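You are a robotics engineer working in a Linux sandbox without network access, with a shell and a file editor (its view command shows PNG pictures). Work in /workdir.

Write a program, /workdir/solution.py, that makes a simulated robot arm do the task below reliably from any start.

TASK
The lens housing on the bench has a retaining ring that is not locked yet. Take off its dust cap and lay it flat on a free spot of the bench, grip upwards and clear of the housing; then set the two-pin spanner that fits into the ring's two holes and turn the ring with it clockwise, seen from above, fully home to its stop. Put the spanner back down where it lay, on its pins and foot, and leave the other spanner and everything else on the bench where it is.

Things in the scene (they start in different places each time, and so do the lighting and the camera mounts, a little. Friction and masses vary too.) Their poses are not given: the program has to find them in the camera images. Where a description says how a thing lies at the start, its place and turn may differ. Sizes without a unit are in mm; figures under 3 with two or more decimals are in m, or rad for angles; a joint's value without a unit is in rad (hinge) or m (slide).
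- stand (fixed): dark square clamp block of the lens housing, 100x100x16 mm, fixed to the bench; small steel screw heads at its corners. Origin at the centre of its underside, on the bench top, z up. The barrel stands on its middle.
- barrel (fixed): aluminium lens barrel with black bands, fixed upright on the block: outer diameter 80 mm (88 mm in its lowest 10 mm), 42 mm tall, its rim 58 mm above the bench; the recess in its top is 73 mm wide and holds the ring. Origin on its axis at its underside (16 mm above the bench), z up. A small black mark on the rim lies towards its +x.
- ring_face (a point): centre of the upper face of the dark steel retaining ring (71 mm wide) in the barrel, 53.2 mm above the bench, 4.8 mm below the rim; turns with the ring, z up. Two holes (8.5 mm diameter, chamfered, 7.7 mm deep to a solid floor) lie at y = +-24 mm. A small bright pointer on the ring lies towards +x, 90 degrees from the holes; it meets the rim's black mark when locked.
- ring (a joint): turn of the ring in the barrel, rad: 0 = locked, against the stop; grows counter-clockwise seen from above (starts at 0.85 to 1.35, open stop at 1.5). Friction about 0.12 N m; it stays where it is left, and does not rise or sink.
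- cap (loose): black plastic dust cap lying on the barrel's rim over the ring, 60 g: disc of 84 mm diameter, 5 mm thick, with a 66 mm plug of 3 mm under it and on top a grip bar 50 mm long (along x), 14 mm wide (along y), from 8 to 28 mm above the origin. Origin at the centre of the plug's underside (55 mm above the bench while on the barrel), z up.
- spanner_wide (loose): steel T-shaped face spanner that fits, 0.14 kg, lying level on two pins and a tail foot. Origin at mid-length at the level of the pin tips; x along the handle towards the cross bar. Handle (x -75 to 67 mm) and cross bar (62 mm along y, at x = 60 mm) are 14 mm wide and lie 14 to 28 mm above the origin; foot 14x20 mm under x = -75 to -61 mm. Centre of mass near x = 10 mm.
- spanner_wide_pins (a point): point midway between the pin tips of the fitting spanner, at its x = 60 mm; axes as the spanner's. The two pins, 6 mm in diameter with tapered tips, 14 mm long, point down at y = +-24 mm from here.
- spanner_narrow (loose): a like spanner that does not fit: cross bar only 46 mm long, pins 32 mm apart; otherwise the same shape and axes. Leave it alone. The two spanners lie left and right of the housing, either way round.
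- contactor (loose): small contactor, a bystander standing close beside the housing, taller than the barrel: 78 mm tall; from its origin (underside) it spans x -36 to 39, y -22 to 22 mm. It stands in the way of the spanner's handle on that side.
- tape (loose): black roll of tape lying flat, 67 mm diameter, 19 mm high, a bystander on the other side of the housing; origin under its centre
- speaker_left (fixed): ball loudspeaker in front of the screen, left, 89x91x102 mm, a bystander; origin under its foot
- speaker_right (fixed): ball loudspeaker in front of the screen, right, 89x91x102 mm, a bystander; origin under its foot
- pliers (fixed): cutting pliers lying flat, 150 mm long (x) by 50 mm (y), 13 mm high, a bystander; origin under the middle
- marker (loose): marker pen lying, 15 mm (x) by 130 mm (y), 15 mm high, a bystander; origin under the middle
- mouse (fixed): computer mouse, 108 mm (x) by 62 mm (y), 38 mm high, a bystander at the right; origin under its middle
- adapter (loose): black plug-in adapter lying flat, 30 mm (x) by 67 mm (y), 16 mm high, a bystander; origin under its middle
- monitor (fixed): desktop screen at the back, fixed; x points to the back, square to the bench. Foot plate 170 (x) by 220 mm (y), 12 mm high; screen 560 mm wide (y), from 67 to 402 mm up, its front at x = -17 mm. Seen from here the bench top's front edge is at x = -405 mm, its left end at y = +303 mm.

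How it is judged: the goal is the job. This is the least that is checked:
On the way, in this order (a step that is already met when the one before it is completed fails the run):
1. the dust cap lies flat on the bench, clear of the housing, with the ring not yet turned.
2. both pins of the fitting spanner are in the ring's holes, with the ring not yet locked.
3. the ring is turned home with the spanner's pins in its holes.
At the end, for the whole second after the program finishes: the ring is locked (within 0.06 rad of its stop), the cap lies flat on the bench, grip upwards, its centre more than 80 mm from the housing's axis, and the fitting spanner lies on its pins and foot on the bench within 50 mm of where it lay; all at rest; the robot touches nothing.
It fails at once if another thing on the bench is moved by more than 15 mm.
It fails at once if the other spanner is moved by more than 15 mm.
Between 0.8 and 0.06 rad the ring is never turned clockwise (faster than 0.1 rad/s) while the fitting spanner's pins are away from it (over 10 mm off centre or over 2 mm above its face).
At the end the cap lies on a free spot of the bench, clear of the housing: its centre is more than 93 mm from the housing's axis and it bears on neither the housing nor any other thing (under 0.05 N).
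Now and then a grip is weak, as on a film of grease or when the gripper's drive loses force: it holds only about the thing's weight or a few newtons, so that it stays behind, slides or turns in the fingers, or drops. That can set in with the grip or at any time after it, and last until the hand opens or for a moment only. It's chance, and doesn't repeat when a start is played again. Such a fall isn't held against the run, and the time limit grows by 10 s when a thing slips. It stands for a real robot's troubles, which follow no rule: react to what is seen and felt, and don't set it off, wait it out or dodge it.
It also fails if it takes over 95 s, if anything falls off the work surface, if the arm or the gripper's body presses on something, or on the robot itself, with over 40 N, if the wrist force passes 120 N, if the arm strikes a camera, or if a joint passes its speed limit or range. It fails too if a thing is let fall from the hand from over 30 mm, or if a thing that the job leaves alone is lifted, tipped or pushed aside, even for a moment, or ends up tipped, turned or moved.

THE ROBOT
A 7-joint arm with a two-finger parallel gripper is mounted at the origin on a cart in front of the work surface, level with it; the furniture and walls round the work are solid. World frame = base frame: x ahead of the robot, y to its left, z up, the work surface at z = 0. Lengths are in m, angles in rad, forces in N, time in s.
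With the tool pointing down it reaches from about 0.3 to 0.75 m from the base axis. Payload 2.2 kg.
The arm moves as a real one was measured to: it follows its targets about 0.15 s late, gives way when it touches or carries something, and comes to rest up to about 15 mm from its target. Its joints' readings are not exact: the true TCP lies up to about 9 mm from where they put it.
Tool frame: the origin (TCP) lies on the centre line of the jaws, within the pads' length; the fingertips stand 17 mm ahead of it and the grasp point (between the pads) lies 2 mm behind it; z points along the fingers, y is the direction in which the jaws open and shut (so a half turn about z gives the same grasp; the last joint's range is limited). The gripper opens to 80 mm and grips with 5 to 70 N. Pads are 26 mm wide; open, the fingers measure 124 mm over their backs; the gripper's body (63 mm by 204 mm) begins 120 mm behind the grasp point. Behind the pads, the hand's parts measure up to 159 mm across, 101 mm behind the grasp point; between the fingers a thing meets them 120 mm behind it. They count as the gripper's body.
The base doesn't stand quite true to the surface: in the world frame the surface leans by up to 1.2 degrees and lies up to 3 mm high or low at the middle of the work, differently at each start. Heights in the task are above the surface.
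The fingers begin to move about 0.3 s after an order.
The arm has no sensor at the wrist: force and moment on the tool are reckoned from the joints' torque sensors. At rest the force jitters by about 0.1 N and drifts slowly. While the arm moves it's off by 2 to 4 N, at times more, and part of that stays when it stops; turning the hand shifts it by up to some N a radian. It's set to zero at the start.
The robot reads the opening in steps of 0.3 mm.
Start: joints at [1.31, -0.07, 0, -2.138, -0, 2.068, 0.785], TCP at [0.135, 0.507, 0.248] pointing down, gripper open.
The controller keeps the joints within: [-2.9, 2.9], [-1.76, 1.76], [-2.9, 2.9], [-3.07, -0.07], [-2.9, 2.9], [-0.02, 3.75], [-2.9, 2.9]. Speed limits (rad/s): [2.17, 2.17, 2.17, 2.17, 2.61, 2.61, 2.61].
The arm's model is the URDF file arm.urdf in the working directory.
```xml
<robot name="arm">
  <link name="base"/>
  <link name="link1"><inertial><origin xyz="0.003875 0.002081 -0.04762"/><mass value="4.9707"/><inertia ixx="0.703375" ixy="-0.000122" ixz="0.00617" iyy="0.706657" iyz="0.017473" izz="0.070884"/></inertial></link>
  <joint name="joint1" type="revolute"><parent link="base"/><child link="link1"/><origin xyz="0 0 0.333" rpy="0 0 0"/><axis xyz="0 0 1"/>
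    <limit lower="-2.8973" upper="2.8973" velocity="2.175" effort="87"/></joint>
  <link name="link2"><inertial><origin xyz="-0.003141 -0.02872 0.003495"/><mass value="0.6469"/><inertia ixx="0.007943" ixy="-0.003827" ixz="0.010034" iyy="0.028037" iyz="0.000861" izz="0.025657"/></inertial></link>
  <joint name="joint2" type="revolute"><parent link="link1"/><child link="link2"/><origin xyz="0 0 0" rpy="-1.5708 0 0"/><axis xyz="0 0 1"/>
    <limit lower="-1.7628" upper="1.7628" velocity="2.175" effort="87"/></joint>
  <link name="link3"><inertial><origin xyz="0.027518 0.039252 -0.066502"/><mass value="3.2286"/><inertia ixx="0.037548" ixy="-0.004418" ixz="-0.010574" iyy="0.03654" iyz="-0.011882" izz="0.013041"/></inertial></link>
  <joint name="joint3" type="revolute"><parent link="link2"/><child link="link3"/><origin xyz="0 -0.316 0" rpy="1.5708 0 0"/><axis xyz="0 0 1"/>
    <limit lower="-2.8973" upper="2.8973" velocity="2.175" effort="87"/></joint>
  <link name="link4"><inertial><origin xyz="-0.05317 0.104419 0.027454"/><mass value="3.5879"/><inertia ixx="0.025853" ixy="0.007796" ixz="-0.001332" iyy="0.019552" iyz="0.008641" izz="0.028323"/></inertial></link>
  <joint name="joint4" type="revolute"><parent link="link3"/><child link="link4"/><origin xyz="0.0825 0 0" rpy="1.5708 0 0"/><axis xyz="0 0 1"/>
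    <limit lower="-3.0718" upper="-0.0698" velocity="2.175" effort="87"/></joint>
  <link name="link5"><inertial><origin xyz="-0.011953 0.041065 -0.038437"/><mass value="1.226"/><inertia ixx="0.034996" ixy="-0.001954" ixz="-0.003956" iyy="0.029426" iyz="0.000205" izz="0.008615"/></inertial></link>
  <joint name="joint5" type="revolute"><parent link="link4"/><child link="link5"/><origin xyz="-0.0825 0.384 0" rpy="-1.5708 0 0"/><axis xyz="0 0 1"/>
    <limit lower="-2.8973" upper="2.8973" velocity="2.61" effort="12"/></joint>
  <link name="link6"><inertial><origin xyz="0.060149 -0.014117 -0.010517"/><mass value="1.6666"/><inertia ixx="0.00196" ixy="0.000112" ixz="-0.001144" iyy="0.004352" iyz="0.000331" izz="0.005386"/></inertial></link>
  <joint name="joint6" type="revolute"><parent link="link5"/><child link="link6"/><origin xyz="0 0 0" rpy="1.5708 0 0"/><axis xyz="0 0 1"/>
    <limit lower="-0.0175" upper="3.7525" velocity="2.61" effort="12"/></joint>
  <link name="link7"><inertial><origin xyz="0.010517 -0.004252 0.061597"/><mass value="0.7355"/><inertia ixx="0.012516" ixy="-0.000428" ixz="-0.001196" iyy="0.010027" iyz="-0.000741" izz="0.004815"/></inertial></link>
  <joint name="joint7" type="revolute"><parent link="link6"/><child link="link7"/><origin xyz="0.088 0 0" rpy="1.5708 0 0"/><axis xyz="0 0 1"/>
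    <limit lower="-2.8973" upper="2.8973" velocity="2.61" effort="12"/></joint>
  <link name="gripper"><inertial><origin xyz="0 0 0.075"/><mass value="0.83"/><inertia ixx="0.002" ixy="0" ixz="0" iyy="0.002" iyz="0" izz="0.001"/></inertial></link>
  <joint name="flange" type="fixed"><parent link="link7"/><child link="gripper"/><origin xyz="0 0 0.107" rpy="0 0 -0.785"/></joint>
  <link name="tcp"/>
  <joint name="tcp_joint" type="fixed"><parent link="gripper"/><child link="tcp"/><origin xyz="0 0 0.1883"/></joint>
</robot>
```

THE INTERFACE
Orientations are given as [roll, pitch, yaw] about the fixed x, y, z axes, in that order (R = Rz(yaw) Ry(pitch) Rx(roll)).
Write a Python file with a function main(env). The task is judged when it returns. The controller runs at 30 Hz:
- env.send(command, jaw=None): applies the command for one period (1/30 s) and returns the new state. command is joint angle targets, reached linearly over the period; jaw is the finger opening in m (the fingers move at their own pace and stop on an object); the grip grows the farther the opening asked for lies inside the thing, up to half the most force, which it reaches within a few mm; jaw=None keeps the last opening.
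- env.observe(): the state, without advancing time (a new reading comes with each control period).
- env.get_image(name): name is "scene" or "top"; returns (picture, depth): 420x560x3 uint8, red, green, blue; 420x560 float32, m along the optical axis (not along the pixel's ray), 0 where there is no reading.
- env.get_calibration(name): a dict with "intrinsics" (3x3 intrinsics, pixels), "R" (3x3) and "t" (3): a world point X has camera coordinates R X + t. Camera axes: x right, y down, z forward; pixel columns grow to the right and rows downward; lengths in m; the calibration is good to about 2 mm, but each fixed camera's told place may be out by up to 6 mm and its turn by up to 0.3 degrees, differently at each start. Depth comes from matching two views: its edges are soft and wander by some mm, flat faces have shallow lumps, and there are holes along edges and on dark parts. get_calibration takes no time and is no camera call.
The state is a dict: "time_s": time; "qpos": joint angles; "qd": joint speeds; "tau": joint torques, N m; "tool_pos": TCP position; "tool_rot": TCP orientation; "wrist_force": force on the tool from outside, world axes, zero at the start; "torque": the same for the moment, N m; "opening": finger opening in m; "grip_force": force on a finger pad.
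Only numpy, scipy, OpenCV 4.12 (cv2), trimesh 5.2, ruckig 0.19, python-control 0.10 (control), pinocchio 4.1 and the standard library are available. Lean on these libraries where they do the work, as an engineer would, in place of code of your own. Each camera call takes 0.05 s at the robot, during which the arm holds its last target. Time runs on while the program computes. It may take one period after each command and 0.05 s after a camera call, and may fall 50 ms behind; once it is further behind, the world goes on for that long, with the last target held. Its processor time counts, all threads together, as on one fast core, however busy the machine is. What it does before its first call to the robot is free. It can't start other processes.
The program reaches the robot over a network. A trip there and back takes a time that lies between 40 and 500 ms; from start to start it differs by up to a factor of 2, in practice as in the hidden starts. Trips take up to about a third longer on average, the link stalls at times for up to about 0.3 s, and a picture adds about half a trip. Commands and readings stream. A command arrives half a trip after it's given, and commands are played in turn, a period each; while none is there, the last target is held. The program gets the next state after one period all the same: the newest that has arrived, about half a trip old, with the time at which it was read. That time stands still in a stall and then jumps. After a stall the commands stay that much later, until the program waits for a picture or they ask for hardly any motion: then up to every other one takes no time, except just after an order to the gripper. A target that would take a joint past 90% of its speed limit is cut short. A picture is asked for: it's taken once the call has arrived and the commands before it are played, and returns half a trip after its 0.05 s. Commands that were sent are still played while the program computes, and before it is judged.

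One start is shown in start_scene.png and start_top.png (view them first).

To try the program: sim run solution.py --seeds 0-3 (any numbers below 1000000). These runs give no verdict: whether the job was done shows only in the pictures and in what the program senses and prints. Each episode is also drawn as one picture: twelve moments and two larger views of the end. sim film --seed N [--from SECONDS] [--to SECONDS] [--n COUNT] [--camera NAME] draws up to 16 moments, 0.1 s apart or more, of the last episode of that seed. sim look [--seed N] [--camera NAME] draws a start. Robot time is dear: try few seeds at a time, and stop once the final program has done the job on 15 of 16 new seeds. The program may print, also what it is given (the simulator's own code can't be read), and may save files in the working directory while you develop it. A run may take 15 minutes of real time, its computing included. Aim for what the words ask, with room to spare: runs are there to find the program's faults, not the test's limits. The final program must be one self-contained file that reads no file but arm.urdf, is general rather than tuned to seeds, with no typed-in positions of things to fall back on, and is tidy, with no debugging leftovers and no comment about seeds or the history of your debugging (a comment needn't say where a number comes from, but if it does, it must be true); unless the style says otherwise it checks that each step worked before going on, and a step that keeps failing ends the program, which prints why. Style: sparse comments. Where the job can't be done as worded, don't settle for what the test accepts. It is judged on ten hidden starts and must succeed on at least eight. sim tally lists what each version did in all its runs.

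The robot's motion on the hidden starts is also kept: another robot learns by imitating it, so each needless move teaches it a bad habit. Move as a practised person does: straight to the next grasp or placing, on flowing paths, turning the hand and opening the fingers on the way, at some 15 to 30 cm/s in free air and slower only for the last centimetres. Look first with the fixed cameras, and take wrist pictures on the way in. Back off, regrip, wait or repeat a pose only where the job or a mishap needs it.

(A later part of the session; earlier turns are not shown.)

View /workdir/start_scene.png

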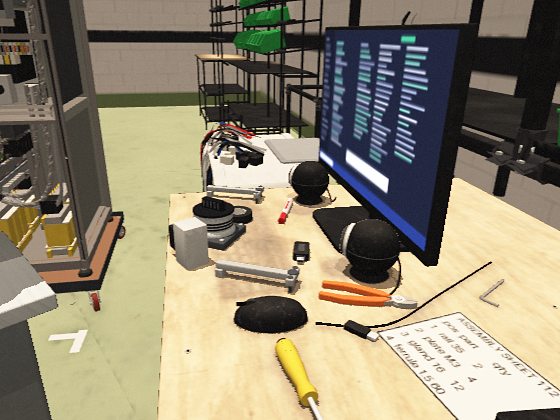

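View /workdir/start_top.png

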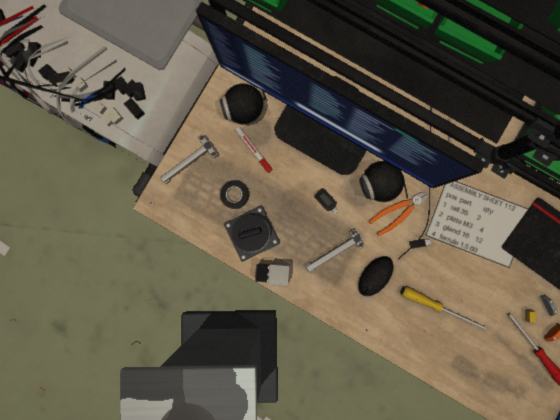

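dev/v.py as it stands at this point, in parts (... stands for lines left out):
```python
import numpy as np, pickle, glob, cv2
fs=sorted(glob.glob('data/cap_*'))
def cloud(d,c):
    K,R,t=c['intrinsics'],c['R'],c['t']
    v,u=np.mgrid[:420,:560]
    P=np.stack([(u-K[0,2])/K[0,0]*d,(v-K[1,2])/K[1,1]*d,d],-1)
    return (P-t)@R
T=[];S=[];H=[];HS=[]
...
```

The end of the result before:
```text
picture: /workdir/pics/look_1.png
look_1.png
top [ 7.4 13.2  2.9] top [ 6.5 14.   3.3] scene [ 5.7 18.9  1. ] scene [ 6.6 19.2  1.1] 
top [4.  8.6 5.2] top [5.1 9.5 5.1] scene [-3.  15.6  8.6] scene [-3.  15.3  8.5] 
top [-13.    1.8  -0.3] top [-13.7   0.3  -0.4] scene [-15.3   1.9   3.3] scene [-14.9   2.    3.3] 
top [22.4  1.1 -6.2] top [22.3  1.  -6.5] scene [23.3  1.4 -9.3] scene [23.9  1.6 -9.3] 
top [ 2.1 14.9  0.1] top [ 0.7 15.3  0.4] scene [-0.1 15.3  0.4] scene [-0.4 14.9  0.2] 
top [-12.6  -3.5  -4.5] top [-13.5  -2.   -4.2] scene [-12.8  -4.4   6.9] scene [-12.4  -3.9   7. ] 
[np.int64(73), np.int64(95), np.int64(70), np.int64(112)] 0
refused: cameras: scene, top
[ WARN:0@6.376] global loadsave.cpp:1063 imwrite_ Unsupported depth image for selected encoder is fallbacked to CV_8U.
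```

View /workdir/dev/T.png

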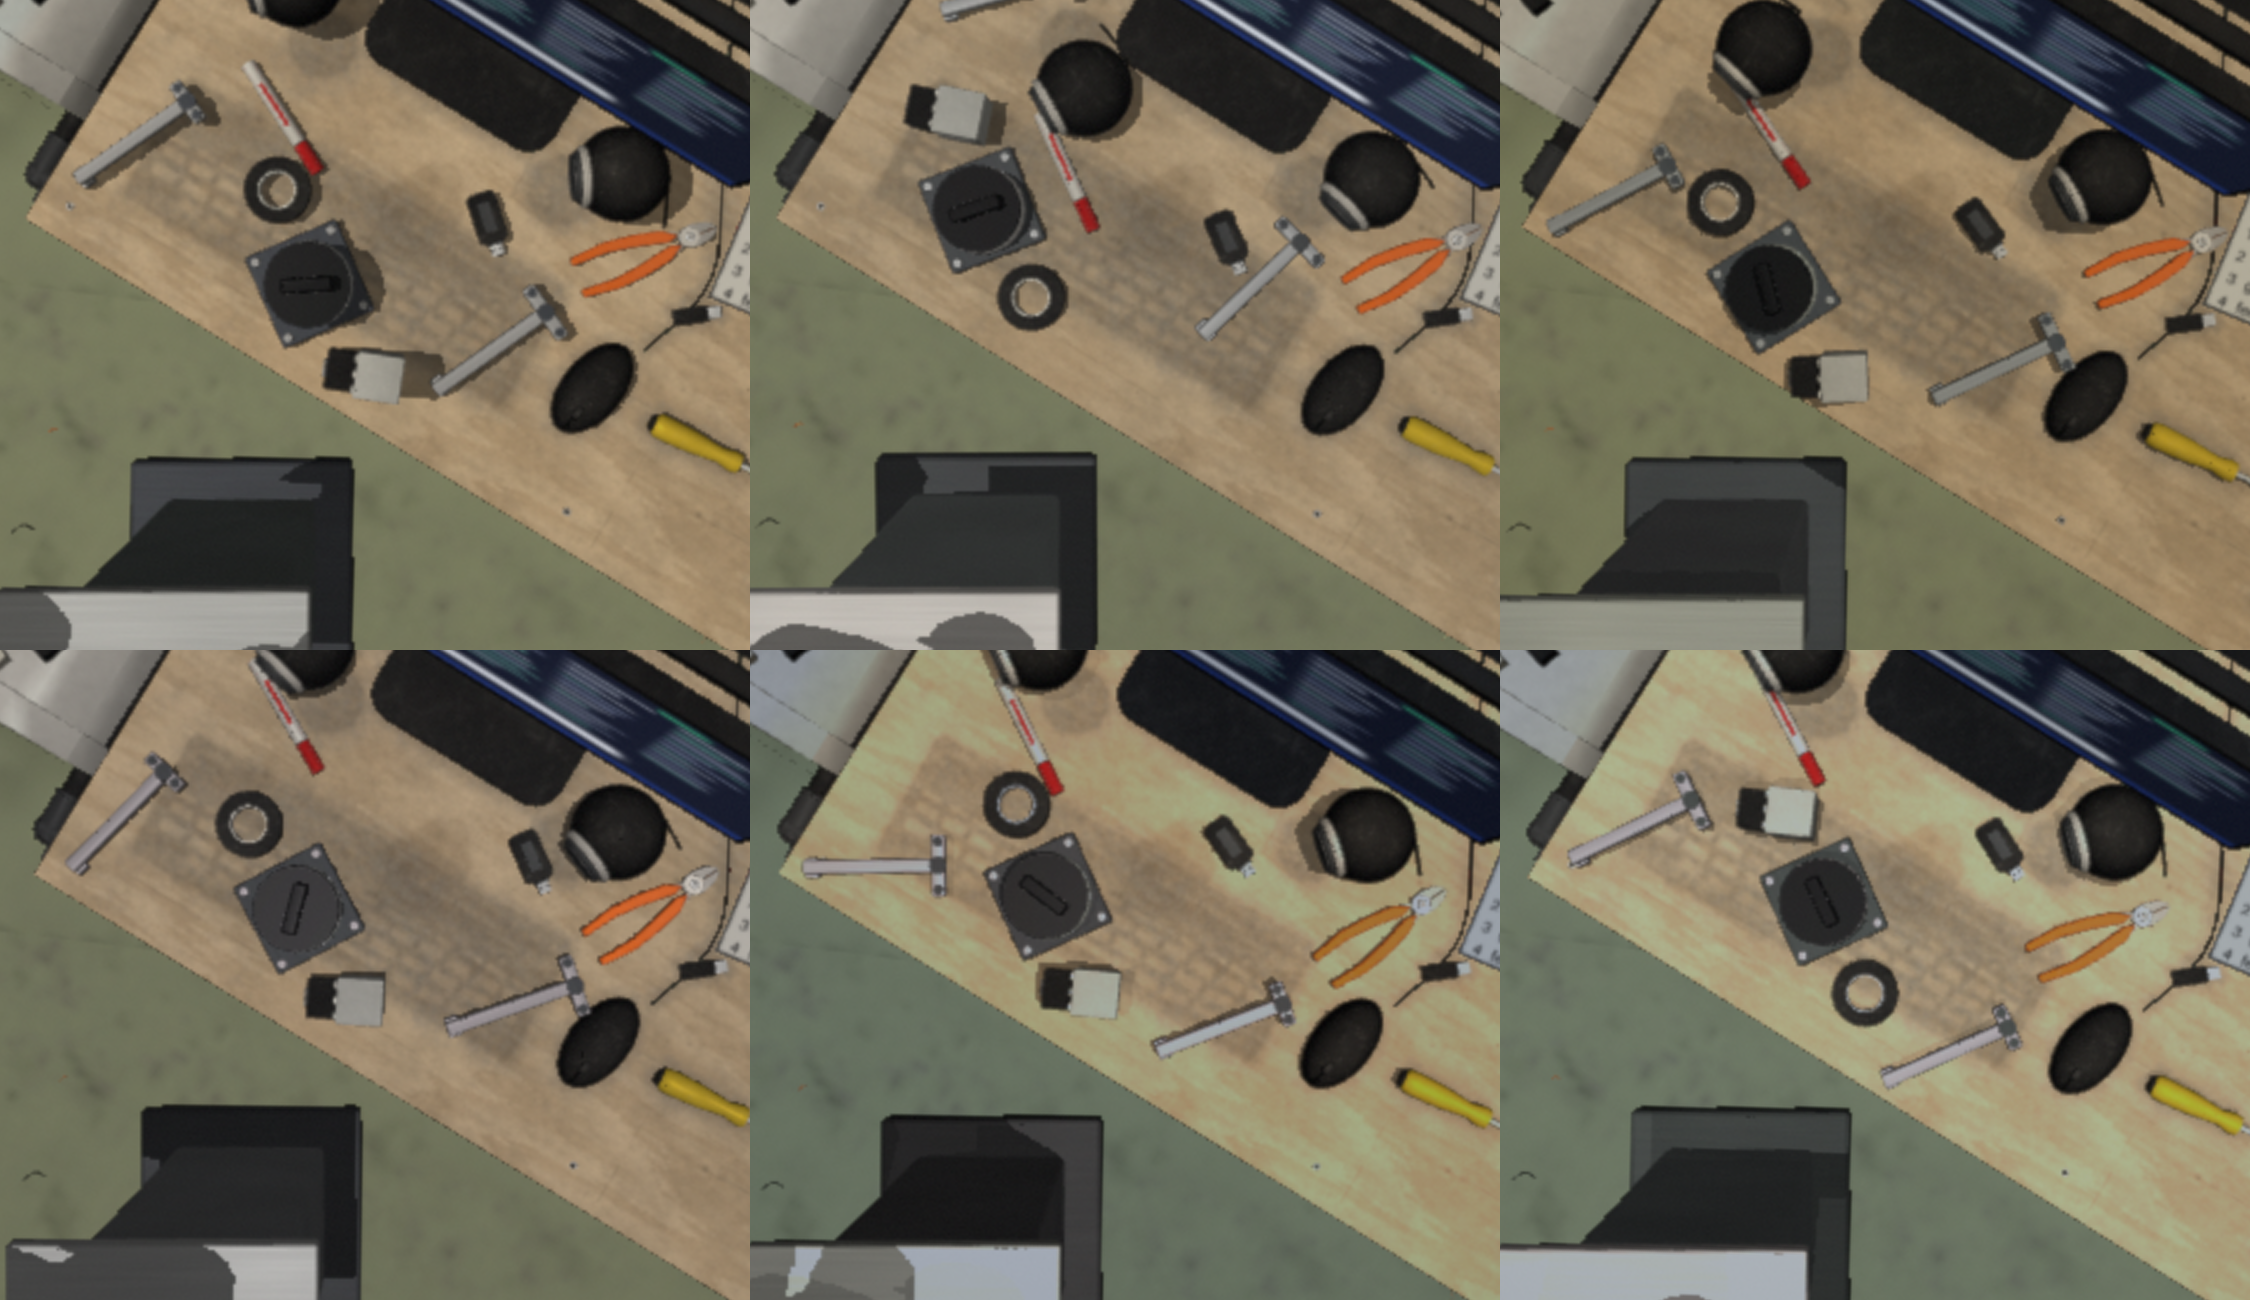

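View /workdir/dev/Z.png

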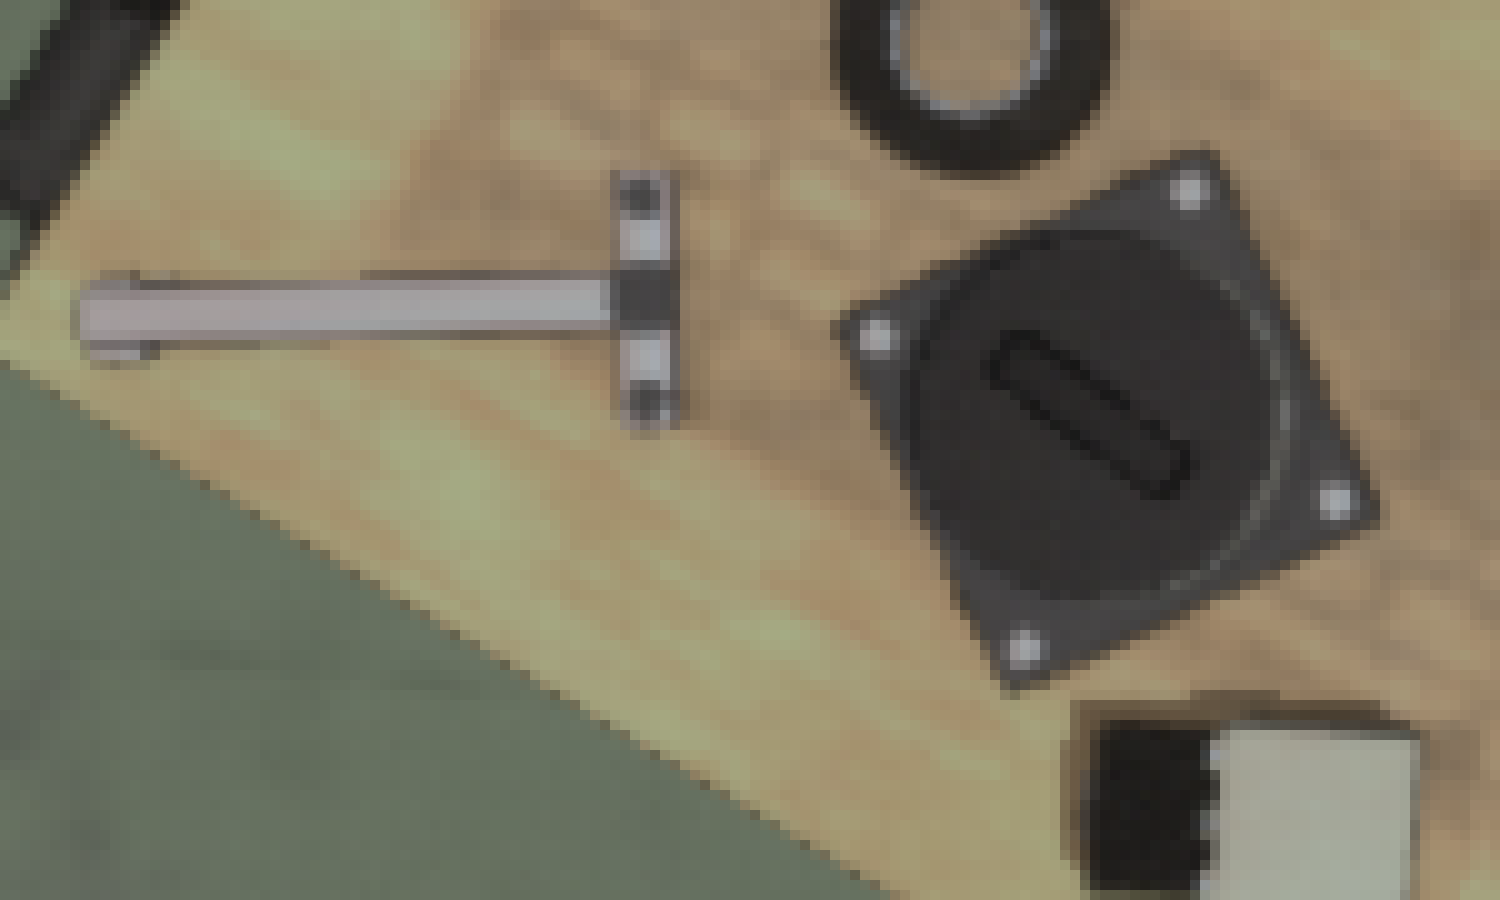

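```bash
cd /workdir; cat > dev/p_head.py <<'E'
"""Uncap the lens housing, lock its retaining ring with the pin spanner, put the spanner back."""
from collections import deque

import cv2
import numpy as np
import pinocchio as pin
from scipy import ndimage, optimize
from scipy.interpolate import CubicSpline
from scipy.spatial import cKDTree
from scipy.spatial.transform import Rotation

cv2.setNumThreads(1)

DT = 1 / 30
MM = 1e-3
UP = np.array([0.0, 0.0, 1.0])


class Failed(Exception):
    pass


def wrap(angle, period=2 * np.pi):
    return (angle + period / 2) % period - period / 2


def along(yaw):
    return np.array([np.cos(yaw), np.sin(yaw)])


def turned(points, yaw):
    c, s = np.cos(yaw), np.sin(yaw)
    return np.asarray(points) @ np.array([[c, s], [-s, c]])


def grid(x0, x1, y0, y1, step):
    return np.stack(np.meshgrid(np.arange(x0, x1 + step / 2, step),
                                np.arange(y0, y1 + step / 2, step), indexing="ij"), -1)

E
cat > dev/p_see.py <<'E'

# ---------------------------------------------------------------- seeing

def box(p, x0, x1, half_width):
    """Signed distance to a rectangle, positive inside."""
    return np.minimum(np.minimum(p[..., 0] - x0, x1 - p[..., 0]), half_width - abs(p[..., 1]))


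def disc(p, x, y, radius):
    return radius - np.hypot(p[..., 0] - x, p[..., 1] - y)


def soft(distance, blur=0.8 * MM):
    return 0.5 + 0.5 * np.tanh(distance / (2 * blur))


def spanner_outline(p, pin_y):
    return np.maximum(box(p, -0.075, 0.067, 0.007), box(p, 0.053, 0.067, pin_y + 0.007))


class View:
    """Pictures of one camera, in the bench frame (z = height above the bench top)."""

    def __init__(self, shots, calibration, bench=None):
        self.colour = np.mean([s[0] for s in shots], 0, dtype=np.float32)
        self.grey = self.colour.mean(2)
        self.blue = np.ascontiguousarray(self.colour[..., 2])
        depths = np.array([s[1] for s in shots])
        count = (depths > 0).sum(0)
        depth = depths.sum(0) / np.maximum(count, 1)
        self.valid = count > 0
        self.K, R, t = calibration["intrinsics"], calibration["R"], calibration["t"]
        v, u = np.indices(depth.shape)
        rays = np.stack([u, v, np.ones_like(u)], -1) @ np.linalg.inv(self.K).T
        world = (rays * depth[..., None] - t) @ R
        self.bench = bench or fit_bench(world[self.valid])
        self.R, self.t = R @ self.bench.rotation, R @ self.bench.translation + t
        self.eye = -self.R.T @ self.t
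        self.points = (world - self.bench.translation) @ self.bench.rotation
        nearest = ndimage.distance_transform_edt(~self.valid, return_distances=False, return_indices=True)
        self.height = cv2.medianBlur(self.points[..., 2][tuple(nearest)].astype(np.float32), 3)

    def sample(self, image, xy, z):
        p = (xy @ self.R[:, :2].T + np.multiply.outer(z, self.R[:, 2]) + self.t) @ self.K.T
        uv = (p[..., :2] / p[..., 2:]).astype(np.float32)
        out = cv2.remap(image, uv.reshape(-1, uv.shape[-2], 2), None, cv2.INTER_CUBIC,
                        borderMode=cv2.BORDER_REPLICATE)
        return out.reshape(uv.shape[:-1] + image.shape[2:])

    def match(self, image, pattern, poses, z):
        """Correlation of a flat pattern with the image, for each pose (x, y, yaw)."""
        points, values = pattern
        poses = np.atleast_2d(poses)
        c, s = np.cos(poses[:, 2:]), np.sin(poses[:, 2:])
        xy = np.stack([poses[:, :1] + c * points[:, 0] - s * points[:, 1],
                       poses[:, 1:2] + s * points[:, 0] + c * points[:, 1]], -1)
        seen = self.sample(image, xy, z)
        seen = seen - seen.mean(1, keepdims=True)
        values = values - values.mean()
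        return seen @ values / (np.linalg.norm(seen, axis=1) * np.linalg.norm(values) + 1e-9)

    def fit(self, image, pattern, guess, z, reach, turns, step=2 * MM):
        """Best pose of a pattern near a guess, and its correlation."""
        shifts = grid(-reach, reach, -reach, reach, step).reshape(-1, 2)
        poses = guess + np.array([[*s, a] for s in shifts for a in turns])
        thin = slice(None, None, 1 + len(pattern[1]) // 400)
        start = poses[np.argmax(self.match(image, (pattern[0][thin], pattern[1][thin]), poses, z))]
        simplex = start + np.vstack([np.zeros(3), np.diag([MM, MM, 0.02])])
        best = optimize.minimize(lambda p: -self.match(image, pattern, p, z)[0], start, method="Nelder-Mead",
                                 options=dict(initial_simplex=simplex, xatol=2e-4, fatol=1e-4, maxfev=120))
        return best.x, -best.fun

    def search(self, shape, size, z, turns, step=4 * MM):
        """Where in reach the heights look like a shape: (mismatch, pose), best first."""
        xy = grid(0.12, 0.92, -0.65, 0.35, step)
        heights = np.clip(self.sample(self.height, xy, z), 0, 1.5 * z)
        local = grid(-size, size, -size, size, step)
        errors = []
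        for yaw in turns:
            expected, used = shape(turned(local, -yaw))
            used = used.astype(np.float32)
            squares = cv2.filter2D(heights ** 2, -1, used) - 2 * cv2.filter2D(heights, -1, used * expected)
            errors.append((squares + (used * expected ** 2).sum()) / used.sum())
        error, which = np.min(errors, 0), np.argmin(errors, 0)
        peaks = np.argwhere(error == ndimage.minimum_filter(error, 15))
        found = [(np.sqrt(abs(error[i, j])), np.array([*xy[i, j], turns[which[i, j]]])) for i, j in peaks]
        return sorted(found, key=lambda f: f[0])


def fit_bench(points):
    reach = np.hypot(points[:, 0], points[:, 1])
    points = points[(abs(points[:, 2]) < 0.03) & (reach > 0.25) & (reach < 0.8) & (points[:, 0] > 0.1)][::3]
    basis = np.c_[points[:, :2], np.ones(len(points))]
    flat = np.ones(len(points), bool)
    for tolerance in (0.012, 0.008, 0.006, 0.005, 0.004, 0.004, 0.004, 0.004):
        plane = np.linalg.lstsq(basis[flat], points[flat, 2], rcond=None)[0]
        flat = abs(basis @ plane - points[:, 2]) < tolerance
    return pin.SE3(Rotation.from_rotvec([plane[1], -plane[0], 0]).as_matrix(), plane[2] * UP)


def find_housing(view):
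    """Pose of the stand (its yaw up to a quarter turn), from the capped barrel and the four screw heads."""
    def capped(p):
        inside = disc(p, 0, 0, 0.042)
        return np.where(inside > 0, 0.066, 0.010), (inside > 0.004) | ((inside < -0.006) & (inside > -0.016))

    p = grid(-0.048, 0.048, -0.048, 0.048, 1.2 * MM).reshape(-1, 2)
    head = disc(abs(p), 0.041, 0.041, 0.004)
    screws = p[head > -0.003], soft(head[head > -0.003])
    fits = [view.fit(view.grey, screws, pose, 0.018, 0.008, np.arange(0, np.pi / 2, 0.06))
            for _, pose in view.search(capped, 0.06, 0.063, [0.0])[:2]]
    pose, score = max(fits, key=lambda f: f[1])
    if score < 0.6:
        raise Failed("the housing is not to be seen")
    return pose, score


def find_grip(view, centre, base):
    """Direction of the grip bar of a cap whose origin lies at the height `base`."""
    p = grid(-0.034, 0.034, -0.034, 0.034, 1.5 * MM).reshape(-1, 2)
    p = p[disc(p, 0, 0, 0.034) > 0]
    bar = box(p, -0.025, 0.025, 0.007)
    turns = np.arange(0, np.pi, 0.04)
    poses = np.array([[*(centre + s), a] for s in grid(-2 * MM, 2 * MM, -2 * MM, 2 * MM, 2 * MM).reshape(-1, 2)
                      for a in turns])
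    score = (view.match(view.height, (p, soft(bar, 2 * MM)), poses, base + 0.028)
             + view.match(view.grey, (p, -np.exp(-(bar / 0.002) ** 2)), poses, base + 0.024))
    return poses[np.argmax(score)], score.max()


def spanner_pattern(pin_y, x_from=-0.08):
    """The spanner from above: bright steel with a dark hub and a dark stud over each pin."""
    p = grid(x_from, 0.072, -0.036, 0.036, 1.2 * MM).reshape(-1, 2)
    p = p[spanner_outline(p, 0.024) > -0.002]
    dark = np.maximum(disc(p, 0.06, 0, 0.008), disc(abs(p), 0.06, pin_y, 0.0045))
    return p - [0.06, 0], soft(np.minimum(spanner_outline(p, pin_y) - 0.001, -dark))


def find_spanners(view):
    """Spanners lying on the bench, as (pose of the pins, correlation, lead of wide over narrow)."""
    def lying(p):
        inside = spanner_outline(p, 0.022)
        return 0.024 * soft(inside, 1.5 * MM), inside > -0.012

    found = []
    for error, pose in view.search(lying, 0.088, 0.028, np.arange(0, 2 * np.pi, np.pi / 24))[:4]:
        pose[:2] += 0.06 * along(pose[2])
        wide, narrow = (view.fit(view.blue, spanner_pattern(y), pose, 0.028, 0.008, np.arange(-0.12, 0.13, 0.04))
                        for y in (0.024, 0.016))
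        head = [view.match(view.blue, spanner_pattern(y, 0.05), f[0], 0.028)[0]
                for y, f in ((0.024, wide), (0.016, narrow))]
        found.append((wide[0] if head[0] > head[1] else narrow[0], max(wide[1], narrow[1]), head[0] - head[1],error))
    return found
E
cat > dev/t1.py <<'E'
exec(open('dev/p_head.py').read()+open('dev/p_see.py').read())
import pickle,glob,time
np.set_printoptions(precision=4,suppress=True)
A=[];B=[]
for f in sorted(glob.glob('data/cap_*')):
    o=pickle.load(open(f,'rb')); t=time.process_time()
    v=View(o['top'][:2],o['top_cal']); t1=time.process_time()
    h,s=find_housing(v); t2=time.process_time(); g=find_grip(v,h[:2],.055); t3=time.process_time(); sp=find_spanners(v)
    print(h,s,g,np.diff([t,t1,t2,t3,time.process_time()]))
    for x in sp: print('   ',x)
    A.append(v.sample(v.colour,turned(grid(-.06,.06,-.06,.06,.0004),h[2])+h[:2],.018))
    w=max(sp[:2],key=lambda x:x[2])[0]
    B.append(v.sample(v.colour,turned(grid(-.145,.02,-.06,.06,.0004),w[2])+w[:2],.028))
cv2.imwrite('dev/Z.png',np.clip(np.vstack([np.hstack(A),np.hstack(B)])[...,::-1]*1.3,0,255).astype('u1'))
E
OMP_NUM_THREADS=1 python dev/t1.py
```

View /workdir/dev/Z.png

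```text
[ 0.4666 -0.1586  0.4082] 0.7450119894777745 (array([ 0.4666, -0.1606,  1.64  ]), np.float64(1.538748281713286)) [0.168  0.3935 0.7973 1.8303]
    (array([ 0.4383, -0.3933,  5.3291]), np.float64(0.9316501752258765), np.float64(0.3581691743831083), np.float64(0.005200795785834347))
    (array([ 0.6474, -0.0377,  5.325 ]), np.float64(0.7988151285087952), np.float64(-0.05968870865039455), np.float64(0.005889802132604278))
    (array([ 0.2896, -0.5   ,  1.2231]), np.float64(0.37555909888120803), np.float64(-0.37765418204762163), np.float64(0.007703180577962582))
    (array([ 0.6991, -0.197 ,  0.8983]), np.float64(0.4823680014902391), np.float64(-0.10607106193525567), np.float64(0.0085467375217101))
[ 0.5401 -0.0808  0.3658] 0.9883769244467523 (array([ 0.5401, -0.0828,  1.92  ]), np.float64(1.6418841000909072)) [0.0565 0.1228 0.3864 1.6281]
    (array([ 0.5079, -0.3979,  5.4692]), np.float64(0.9036500233461084), np.float64(0.37084111683732435), np.float64(0.004222330042187063))
    (array([ 0.7747, -0.1708,  4.9879]), np.float64(0.8286130039617571), np.float64(-0.1791234548819225), np.float64(0.005222969796564602))
    (array([ 0.3441, -0.5196,  1.0316]), np.float64(0.3231938246524757), np.float64(-0.20276086674157662), np.float64(0.007731920518447056))
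    (array([ 0.5251, -0.5665,  5.3125]), np.float64(0.24208294903654512), np.float64(0.011419258925437945), np.float64(0.008063453592497813))
[ 0.463  -0.123   0.5578] 0.9846750174358594 (array([ 0.463, -0.121,  0.24 ]), np.float64(1.6553352949769833)) [0.0551 0.1298 0.3482 1.5203]
    (array([ 0.5844, -0.018 ,  5.194 ]), np.float64(0.812864005623368), np.float64(-0.09150383349202174), np.float64(0.005871507560766866))
    (array([ 0.4086, -0.4056,  5.1488]), np.float64(0.8816795088153303), np.float64(0.3258511923666692), np.float64(0.006817905578212803))
    (array([ 0.289 , -0.4901,  1.1238]), np.float64(0.3504157281212776), np.float64(-0.30729786261056224), np.float64(0.007252955505694192))
    (array([ 0.5326, -0.5613,  4.9957]), np.float64(0.29900163355046155), np.float64(0.030190887358095886), np.float64(0.00803488617840252))
[ 0.4922 -0.148   0.4862] 0.9846317381810346 (array([ 0.4922, -0.148 ,  2.88  ]), np.float64(1.7123818338889416)) [0.0651 0.153  0.2324 1.7066]
    (array([ 0.6282, -0.0139,  5.502 ]), np.float64(0.7999888746458031), np.float64(-0.10358120525701378), np.float64(0.0053236799515677885))
    (array([ 0.4154, -0.424 ,  5.0498]), np.float64(0.8972783864518871), np.float64(0.3370900612645867), np.float64(0.006198642462669011))
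    (array([ 0.341 , -0.5279,  1.0398]), np.float64(0.31684600038010713), np.float64(-0.19226428304716003), np.float64(0.00807822801247789))
    (array([ 0.629, -0.327,  0.334]), np.float64(0.42176841889461936), np.float64(-0.133433033865502), np.float64(0.008692596895824951))
[ 0.5041 -0.1469  0.4228] 0.9827629296503909 (array([ 0.5041, -0.1469,  0.92  ]), np.float64(1.6769176665287935)) [0.0719 0.1785 0.2612 1.867 ]
    (array([ 0.5343, -0.0389,  4.7235]), np.float64(0.9110116222914092), np.float64(0.4559954821062876), np.float64(0.004695703387625594))
    (array([ 0.3962, -0.3819,  5.0766]), np.float64(0.8882489629249135), np.float64(-0.13578625028348018), np.float64(0.004991596122054019))
    (array([ 0.3135, -0.5746,  1.0295]), np.float64(0.3848359073540146), np.float64(-0.2696150367428416), np.float64(0.00751395828015913))
    (array([ 0.6468, -0.2869,  0.6377]), np.float64(0.38632734674670477), np.float64(0.0789087971010077), np.float64(0.008534793979845124))
[ 0.4984 -0.1728  0.4156] 0.98304872960611 (array([ 0.4984, -0.1728,  0.44  ]), np.float64(1.7327359512976668)) [0.0551 0.1541 0.5421 1.3015]
    (array([ 0.3723, -0.3566,  5.1257]), np.float64(0.8659471873787293), np.float64(-0.14129196971563113), np.float64(0.004438196831915481))
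    (array([ 0.6002, -0.0403,  5.1613]), np.float64(0.9070050207068024), np.float64(0.44130721619404784), np.float64(0.00517037509104635))
    (array([ 0.2767, -0.5012,  1.2244]), np.float64(0.3746822166754918), np.float64(-0.3760805680389294), np.float64(0.007624586398996925))
    (array([ 0.6829, -0.1951,  0.1226]), np.float64(0.411798639078035), np.float64(-0.17159724121617273), np.float64(0.008662523323893744))
```

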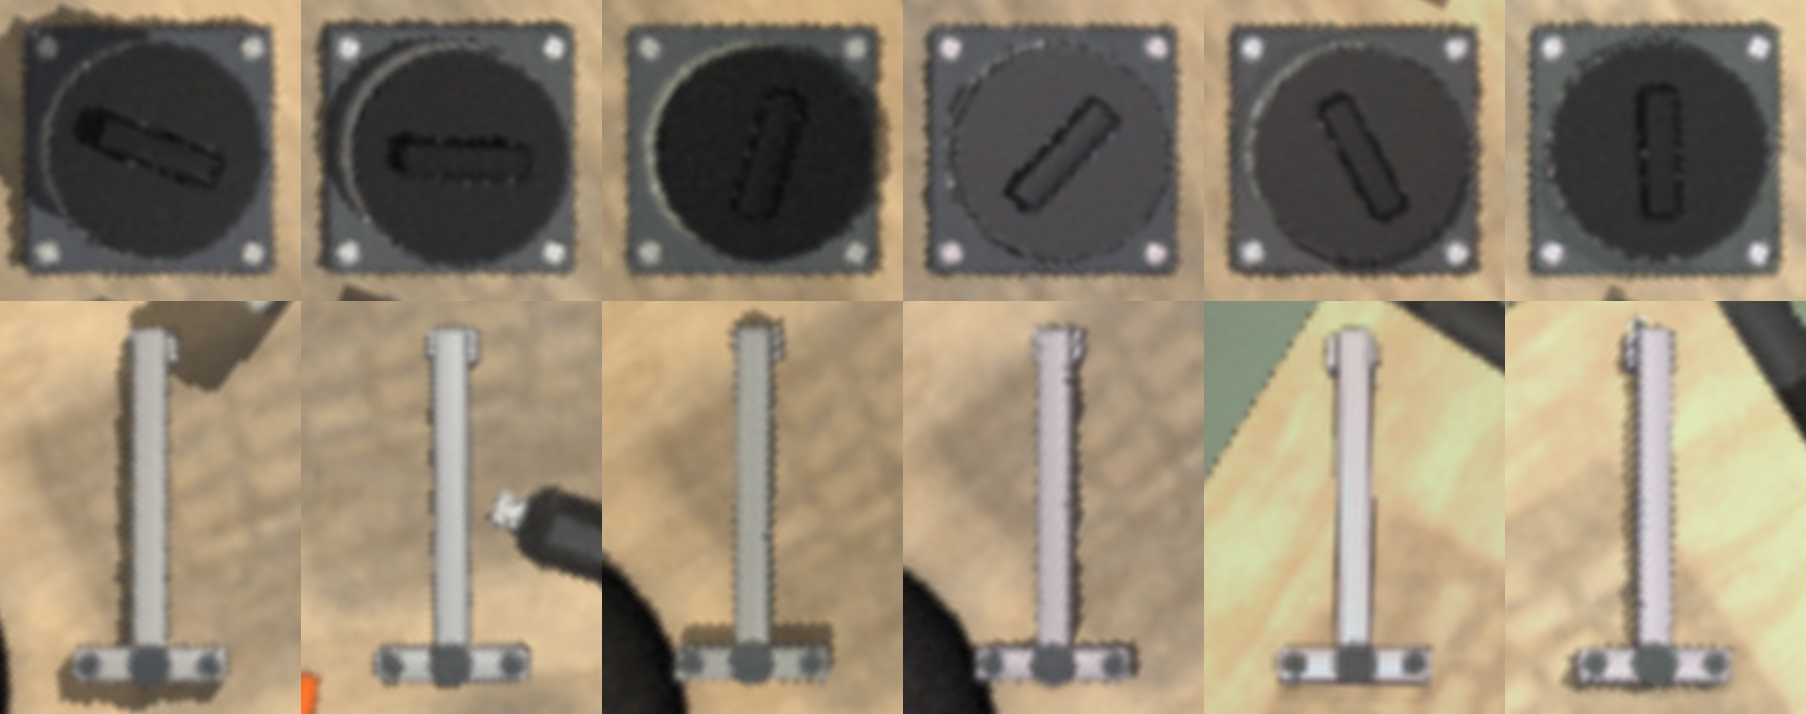

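```bash
cd /workdir; cat > dev/log.py <<'E'

import pickle, time, traceback
class Rec:
    def __init__(s,env): s.env=env; s.log=[]; s.img=[]; s.jaw=.08; s.extra=[]
    def send(s,q,jaw=None):
        st=s.env.send(q,jaw=jaw)
        if jaw is not None: s.jaw=jaw
        s.log.append((np.array(q),s.jaw,st)); return st
    def observe(s): return s.env.observe()
    def get_calibration(s,n): return s.env.get_calibration(n)
    def get_image(s,n):
        r=s.env.get_image(n); s.img.append((n,len(s.log),r[0],r[1].astype('f4'))); return r
_main=main
def main(env):
    r=Rec(env)
    try: _main(r)
    except Exception: print(traceback.format_exc())
    finally:
        name='data/run_%d.pkl'%(time.time()*1000%1e9)
        pickle.dump(dict(log=r.log,img=r.img,extra=r.extra,cal={n:env.get_calibration(n) for n in('top','scene')}),open(name,'wb')); print(name)
E
cat > dev/e1.py <<'E'
model=pin.buildModelFromUrdf('arm.urdf'); data=model.createData(); F=model.getFrameId('tcp')
def ik(T,q):
    q=q.copy()
    for i in range(6):
        pin.framesForwardKinematics(model,data,q); M=data.oMf[F]
        e=np.r_[T.translation-M.translation,pin.log3(T.rotation@M.rotation.T)]
        J=pin.computeFrameJacobian(model,data,q,F,pin.LOCAL_WORLD_ALIGNED)
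        q+=np.linalg.solve(np.vstack([J,[0,0,1,0,0,0,0]]),np.r_[e,-q[2]])
    return q
def main(env):
    np.set_printoptions(precision=4,suppress=True)
    v=View([env.get_image('top') for i in range(2)],env.get_calibration('top')); env.get_image('scene')
    h,_=find_housing(v); g,_=find_grip(v,h[:2],.055); sp=max(find_spanners(v)[:2],key=lambda x:x[2])[0]
    B=v.bench; s=env.observe(); S=dict(q=s['qpos'].copy(),p=np.r_[B.actInv(s['tool_pos']),1.31],s=s)
    def send(p,jaw=None):
        S['p']=np.array(p,float); S['q']=ik(B*pin.SE3(pin.rpy.rpyToMatrix(np.pi,0,p[3]),np.array(p[:3])),S['q']); S['s']=env.send(S['q'],jaw); env.extra.append(S['p'])
    def go(p,T,jaw=None,hold=0):
        a=S['p'].copy();n=int(T*30)
        for i in range(1,n+1):
            u=i/n; send(a+(np.array(p)-a)*(u**3*(10-15*u+6*u*u)),jaw)
        for i in range(int(hold*30)): send(p,jaw)
        print(len(env.log),'err',(B.actInv(S['s']['tool_pos'])-S['p'][:3])*1e3,wrap(S['s']['tool_rot']-[np.pi,0,p[3]]),S['s']['wrist_force'],S['s']['opening'],S['s']['grip_force'])
    def touch(lim=7):
        f0=S['s']['wrist_force'][2]
        for i in range(150):
            send(S['p']-[0,0,.015/30,0])
            if S['s']['wrist_force'][2]-f0>lim: break
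        go(S['p'],.1,hold=.6); print('touch',B.actInv(S['s']['tool_pos']))
    def pics(): env.get_image('top');env.get_image('scene')
    y=wrap(g[2]-.4,np.pi)+.4
    go([*h[:2],.14,y],3.5,.045,.6); go([*h[:2],.1,y],1,hold=.5); touch(); pics()
    go(S['p']+[0,0,.008,0],.5,hold=.5); go(S['p'],.1,0,1.2)
    z=S['p'][2]
    go([*h[:2],.15,y],1,hold=.5)
    spot=h[:2]+.115*along(-1.5)
    go([*spot,.15,y],1,hold=.5); go([*spot,z-.04,y],1,hold=.3); touch(); go(S['p'],.1,.045,1); go([*spot,.15,y],1)
    y=wrap(sp[2]); gp=sp[:2]-.06*along(y)
    go([*gp,.15,y],1.5,hold=.3); go([*gp,z-.05,y],1.2,hold=.5);pics();pics(); go(S['p'],.1,0,1.2); go([*gp,.15,y],1,hold=.5)
    for yy in (-1.5,-.5,1.0,2.0):
        go([*(h[:2]-.06*along(yy)),.13,yy],1.6,hold=.7); pics()
    for d in range(3):
        for sg in (1,1,1,1,-1,-1,-1,-1):
            go(S['p']+sg*.002*np.eye(4)[d],.2,hold=.25)
E
cat dev/p_head.py dev/p_see.py dev/e1.py dev/log.py > dev/x.py; sim run dev/x.py --seeds 3,4
```

```text
seed 3: ran (53.63 s, 1.46 s of it while the program computed)
  peaks (forces smoothed over 0.04 s; joint_speed as a share of its limit): {'wrist_N': 12.4, 'joint_speed': 0.71}
  printed:
    123 err [-5.2476 -1.1371 -0.0241] [-0.0069 -0.0142  0.019 ] [ 0.1321 -1.7952 -1.4696] 0.04498 0.0
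    168 err [-4.982  -1.4013  0.4959] [-0.0064  0.0014  0.0185] [-0.1971 -3.0452 -1.4291] 0.04498 0.0
    252 err [-5.2011 -1.2612 12.9167] [-0.0062 -0.0025  0.018 ] [-3.723  -1.6137 11.0917] 0.04498 6.040262467417961
    touch [ 0.487  -0.1493  0.0814]
    282 err [-4.7467 -1.4183  5.2307] [-0.0062 -0.0034  0.0179] [-2.5409 -1.7672  7.392 ] 0.04498 4.307197639361675
    321 err [-3.4182 -1.0107  5.4745] [-0.0047 -0.0074  0.0168] [-0.8732 -1.9942  2.968 ] 0.011764 35.857303255829436
    366 err [ 3.2522 -2.5576 -3.7288] [-0.0035 -0.0327  0.0149] [-0.5329 -3.1141 -3.1609] 0.011764 35.756828553458035
    411 err [-0.6903 -2.3304 -2.0915] [-0.0112 -0.0338 -0.011 ] [-1.3319 -2.3342 -2.7183] 0.011764 35.756979051402595
    450 err [-8.1664  0.7517 -3.2673] [-0.0046  0.0052 -0.0085] [ 0.4788 -1.7013 -2.5037] 0.011764 35.75659825630282
    516 err [-6.7108  0.0707 13.1948] [-0.0052  0.0026 -0.0077] [-2.9918 -1.0571 10.514 ] 0.011764 35.97251716651954
    touch [ 0.4937 -0.2627  0.0272]
    549 err [-4.2508 -1.6977 12.7188] [-0.0075 -0.0075 -0.0077] [-1.9926 -3.7975  8.7864] 0.04498 5.139737768295163
    579 err [  9.3836  -7.3728 -35.7966] [-0.0132 -0.0405 -0.0082] [-0.0504 -2.3333  0.6349] 0.04498 0.0
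    633 err [ 0.2342 -4.9345 -4.943 ] [ 0.0022 -0.0057  0.0311] [-1.3358 -2.4298 -0.6709] 0.04498 0.0
    684 err [-6.9666  1.9756 -0.1629] [-0.0003  0.005   0.0151] [-1.6036 -3.4197 -1.4511] 0.04498 0.0
    723 err [-4.7981  3.111   0.1217] [0.0024 0.0042 0.0169] [-1.4704 -3.8884 -2.2414] 0.011764 34.899751245975494
    768 err [ 1.4874 -1.1185 -3.0315] [ 0.0182 -0.0183  0.0148] [ 0.2843 -2.7433 -2.6212] 0.011764 34.91807073354721
    837 err [-5.1639  0.4551 -1.8847] [-0.0036  0.0097  0.011 ] [-1.6335 -3.6058 -3.1051] 0.011764 34.91798758506775
    906 err [-0.9725  2.7528 -5.7284] [ 0.0053  0.0135 -0.0155] [ 0.8446 -2.7424 -3.9406] 0.011764 34.91799205541611
    975 err [-2.963   2.4838 -1.4091] [-0.0179 -0.0114 -0.0162] [-1.345  -0.6859 -3.2132] 0.011764 34.918007254600525
    1044 err [-0.7891 -0.995  -2.0208] [-0.0315  0.02   -0.0181] [-2.7469 -0.1802 -2.3244] 0.011764 34.918138682842255
    1057 err [-2.437  -0.94   -1.8287] [-0.0318  0.0202 -0.0175] [-2.4006 -0.5568 -2.3513] 0.011764 34.91809755563736
    1070 err [-2.2563 -0.8751 -1.7274] [-0.032   0.0204 -0.0159] [-2.1031  0.1247 -3.633 ] 0.011764 34.91811364889145
    1083 err [-2.6289 -0.8993 -1.8399] [-0.0318  0.0202 -0.0148] [-2.3734  0.1229 -3.79  ] 0.011764 34.918012619018555
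    1096 err [-2.4921 -0.9602 -1.7785] [-0.0319  0.0203 -0.0135] [-2.1679 -0.0813 -2.8118] 0.011764 34.91796612739563
    1109 err [ 0.9653 -0.8657 -1.9571] [-0.0314  0.0198 -0.0124] [-2.5974  0.1966 -2.8298] 0.011764 34.918051064014435
    1122 err [ 2.3512 -0.6259 -2.1644] [-0.0299  0.0182 -0.0124] [-2.1035  0.4281 -2.5916] 0.011764 34.918034076690674
    1135 err [ 3.9732 -0.4563 -2.3082] [-0.0289  0.0171 -0.0123] [-2.3919  0.1793 -2.8057] 0.011764 34.918144047260284
    1148 err [ 5.2786 -0.1778 -2.8312] [-0.0278  0.016  -0.0122] [-2.4485 -0.0563 -2.7619] 0.011764 34.91800099611282
    1161 err [ 4.0935 -1.7157 -3.8683] [-0.026   0.0142 -0.0122] [-1.8214  0.7698 -3.3094] 0.011764 34.91800367832184
    1174 err [ 3.759  -3.5879 -4.1528] [-0.0255  0.0137 -0.0122] [-1.7686  0.6891 -3.2065] 0.011764 34.91801083087921
    1187 err [ 3.6938 -4.2016 -4.6101] [-0.0248  0.013  -0.0099] [-1.3804  0.0668 -3.3428] 0.011764 34.91810470819473
    1200 err [ 3.8722 -4.524  -4.986 ] [-0.0242  0.0123 -0.007 ] [-1.3478 -1.0668 -2.9266] 0.011764 34.9181342124939
    1213 err [ 4.0416 -0.9003 -5.3306] [-0.0236  0.0118 -0.0041] [-1.0634 -0.5557 -3.2265] 0.011764 34.9180743098259
    1226 err [ 4.0414  1.0845 -5.3292] [-0.0236  0.0118 -0.0042] [-1.1461 -0.7383 -3.1835] 0.011764 34.91808593273163
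    1239 err [ 3.8272  2.5066 -5.3175] [-0.0235  0.0119 -0.0052] [-0.6417  0.0312 -3.4386] 0.011764 34.91805374622345
    1252 err [ 3.0358  2.4311 -5.2853] [-0.0234  0.0121 -0.0091] [-0.5578  1.1266 -2.5951] 0.011764 34.91810202598572
    1265 err [ 2.6299  1.2187 -7.226 ] [-0.0235  0.0121 -0.0114] [-0.6782  0.7968 -2.6233] 0.011764 34.91808503866196
    1278 err [ 3.4102  0.8836 -8.547 ] [-0.0246  0.0133 -0.0115] [-0.7551  0.1258 -3.3232] 0.011764 34.918072521686554
    1291 err [ 4.5356  0.4675 -9.2416] [-0.0266  0.0154 -0.0115] [-0.484   0.2852 -3.3458] 0.011764 34.918094873428345
    1304 err [ 4.9545  0.3439 -9.0477] [-0.0279  0.0166 -0.0115] [-0.9568 -0.4286 -3.7245] 0.011764 34.91803854703903
    1317 err [ 4.8755  0.3821 -5.4095] [-0.0278  0.0165 -0.0115] [-0.4899 -0.5689 -3.6771] 0.011764 34.91800904273987
    1330 err [ 4.7492  0.4446 -3.4617] [-0.0275  0.0162 -0.0115] [-0.6348 -0.6591 -3.8311] 0.011764 34.91809755563736
    1343 err [ 4.1684  0.6788 -1.9694] [-0.0266  0.0153 -0.0114] [-1.5776 -1.2135 -3.7265] 0.011764 34.91810470819473
    1356 err [ 2.9242  1.1311 -1.0346] [-0.0248  0.0134 -0.0114] [-0.6661 -0.348  -3.5387] 0.011764 34.91812080144882
    data/run_215648171.pkl
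seed 4: ran (53.05 s, 1.72 s of it while the program computed)
  peaks (forces smoothed over 0.04 s; joint_speed as a share of its limit): {'wrist_N': 14.57, 'joint_speed': 0.88}
  printed:
    123 err [-1.953   2.8512 -0.2212] [ 0.0046  0.0082 -0.0151] [0.3056 2.0667 1.7015] 0.04498 0.0
    168 err [-3.1308  2.7983  0.3175] [ 0.0195  0.0251 -0.0154] [ 2.6897  4.9499 -1.0416] 0.04498 0.0
    227 err [-3.3301  2.8589 10.8554] [ 0.0162  0.0222 -0.0154] [-0.0692  3.3559 10.2405] 0.04498 4.732281622264054
    touch [ 0.495  -0.1699  0.0919]
    257 err [-2.7885  2.6682  3.2808] [ 0.0155  0.0215 -0.0154] [0.3614 3.2952 6.8371] 0.04498 3.075583204445138
    296 err [ 1.4056 -6.0945  4.1052] [-0.0045  0.0096 -0.0198] [ 3.7419 -1.4066  1.862 ] 0.012110000000000001 35.16948112053797
    341 err [ 3.8834 -0.9657 -4.4439] [-0.0066  0.0049 -0.0098] [ 1.4318  4.6343 -1.3906] 0.011764 34.92959513532696
    386 err [ 0.8895 -0.2089 -1.9453] [-0.013   0.0038 -0.0174] [-0.1983  3.9724 -0.0609] 0.011764 34.92960948147811
    425 err [-4.0462  3.8078 -0.8642] [ 0.0205  0.0277 -0.0148] [ 0.7607  4.1604 -0.3266] 0.011764 35.007857739365136
    493 err [-3.3119  3.5528 12.4911] [ 0.0164  0.0248 -0.0147] [-0.2284  4.6726 11.0062] 0.012110000000000001 35.49285234911167
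    touch [ 0.5032 -0.2839  0.038 ]
    526 err [-2.3569  4.5404 11.812 ] [ 0.0157  0.0234 -0.0128] [ 0.0504  6.241  13.092 ] 0.04498 6.407611066024401
    556 err [ 10.4758  -4.3796 -36.5824] [-0.0175  0.0005 -0.0157] [ 1.7059  2.7458 -0.0457] 0.04498 0.0
    610 err [-3.8241  2.0809  0.201 ] [-0.0083 -0.0003  0.0513] [5.7473 5.9692 0.1189] 0.04498 0.0
    661 err [-5.5491 -0.5515 -0.8403] [-0.0336  0.0142  0.0135] [4.5262 6.2823 0.0342] 0.04498 0.0
    700 err [-5.1103 -0.5606 -0.7313] [-0.0322  0.0135  0.0129] [ 4.6859  6.0291 -0.4119] 0.011764 34.96062129735947
    745 err [ 2.0063 -1.7164 -3.7827] [-0.0069 -0.0024  0.0124] [ 5.5913  6.8348 -3.1578] 0.011764 34.95987206697464
    814 err [-1.6692 -0.1849 -5.9531] [-0.0459  0.0057  0.0132] [ 6.1827  4.7641 -2.3754] 0.011764 34.9599489569664
    883 err [-0.91    1.9387 -5.7978] [-0.0161  0.0421 -0.0172] [ 3.331   6.2929 -1.7864] 0.011764 34.95987921953201
    952 err [-2.0822  2.6755 -1.7284] [ 0.0066  0.009  -0.017 ] [ 0.8925  2.5881 -3.5089] 0.011764 34.95991766452789
    1021 err [-0.5367 -0.492  -2.2557] [ 0.0015  0.0088 -0.0181] [ 2.3894 -0.5765 -1.1937] 0.011764 34.959863126277924
    1034 err [-2.3008 -0.4528 -2.1076] [ 0.0013  0.009  -0.0175] [ 2.6989 -0.5905 -1.0773] 0.011764 34.959901571273804
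    1047 err [-2.3633 -0.3718 -2.0931] [ 0.0013  0.0091 -0.016 ] [ 2.9841 -1.3665 -0.9408] 0.011764 34.959880113601685
    1060 err [-2.2285 -0.4604 -2.0361] [ 0.0012  0.0091 -0.0147] [ 2.7356 -1.1588 -0.4389] 0.011764 34.95996415615082
    1073 err [-2.2904 -0.4653 -2.078 ] [ 0.0013  0.0091 -0.0134] [ 3.6021 -1.3022 -0.3553] 0.011764 34.959978461265564
    1086 err [ 1.186  -0.3992 -2.2164] [ 0.0018  0.0086 -0.0124] [ 3.8687 -0.8856 -1.3086] 0.011764 34.95986044406891
    1099 err [ 2.6832 -0.1951 -2.3931] [ 0.003   0.0073 -0.0123] [ 3.7128 -0.7602 -1.2726] 0.011764 34.95992034673691
    1112 err [ 4.2393  0.013  -2.5339] [ 0.0042  0.0061 -0.0123] [ 4.4301 -0.7021 -1.6425] 0.011764 34.95990872383118
    1125 err [ 5.735   0.1881 -2.8787] [ 0.0051  0.0051 -0.0123] [ 4.0424 -0.6663 -0.8894] 0.011764 34.959864020347595
    1138 err [ 4.6621 -1.3502 -3.8711] [ 0.0067  0.0034 -0.0123] [ 3.8658 -0.4853 -1.5808] 0.011764 34.959940910339355
    1151 err [ 4.1559 -3.0948 -4.3654] [ 0.0075  0.0025 -0.0123] [ 4.0612 -1.0299 -1.4541] 0.011764 34.95986223220825
    1164 err [ 4.0873 -3.9559 -4.7957] [ 0.0082  0.0018 -0.0105] [ 3.3392 -1.041  -1.0991] 0.011764 34.95999455451965
    1177 err [ 4.3322 -4.1288 -5.1957] [ 0.0089  0.0011 -0.0074] [ 1.8101 -1.2908 -2.1375] 0.011764 34.95995074510574
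    1190 err [ 4.5058 -0.6537 -5.5432] [ 0.0095  0.0005 -0.0049] [ 1.7705 -0.9844 -2.6477] 0.011764 34.95992571115494
    1203 err [ 4.5063  1.323  -5.5381] [ 0.0095  0.0005 -0.005 ] [ 2.0284 -1.1628 -2.7708] 0.011764 34.960083067417145
    1216 err [ 4.2886  2.7688 -5.5237] [ 0.0096  0.0006 -0.0059] [ 1.4135 -1.5223 -2.3687] 0.011764 34.95996594429016
    1229 err [ 3.3978  2.6295 -5.5368] [ 0.0098  0.0009 -0.0099] [ 2.4375 -0.1597 -2.3159] 0.011764 34.95993107557297
    1242 err [ 2.9894  1.3961 -7.4524] [ 0.0097  0.001  -0.0121] [ 2.1416 -0.0756 -3.1811] 0.011764 34.959886372089386
    1255 err [ 3.5876  1.1072 -8.8905] [ 0.0088  0.002  -0.0121] [ 2.232  -0.384  -2.7532] 0.011764 34.95997667312622
    1268 err [ 4.9744  0.5151 -9.1876] [ 0.0063  0.0047 -0.0121] [ 2.7244  0.2512 -2.1508] 0.011764 34.95989263057709
    1281 err [ 5.2604  0.3686 -9.0488] [ 0.0054  0.0056 -0.0122] [ 3.642  -0.2563 -1.7369] 0.011764 34.95991140604019
    1294 err [ 5.1995  0.4015 -5.4013] [ 0.0054  0.0056 -0.0122] [ 3.5734 -0.5789 -1.4319] 0.011764 34.95986133813858
    1307 err [ 5.0478  0.4296 -3.4536] [ 0.0058  0.0052 -0.0122] [ 3.381  -0.5869 -2.1289] 0.011764 34.959951639175415
    1320 err [ 4.3724  0.7353 -2.086 ] [ 0.0068  0.0042 -0.0122] [ 4.3437 -0.5003 -2.2521] 0.011764 34.95995432138443
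    1333 err [ 3.1741  1.253  -1.2232] [ 0.0086  0.0022 -0.0122] [ 4.6161 -0.2877 -1.9793] 0.011764 34.95999366044998
    data/run_215648324.pkl
seed 3 drawn, picture: /workdir/pics/film_8_3.png
seed 4 drawn, picture: /workdir/pics/film_8_4.png
2 run
```

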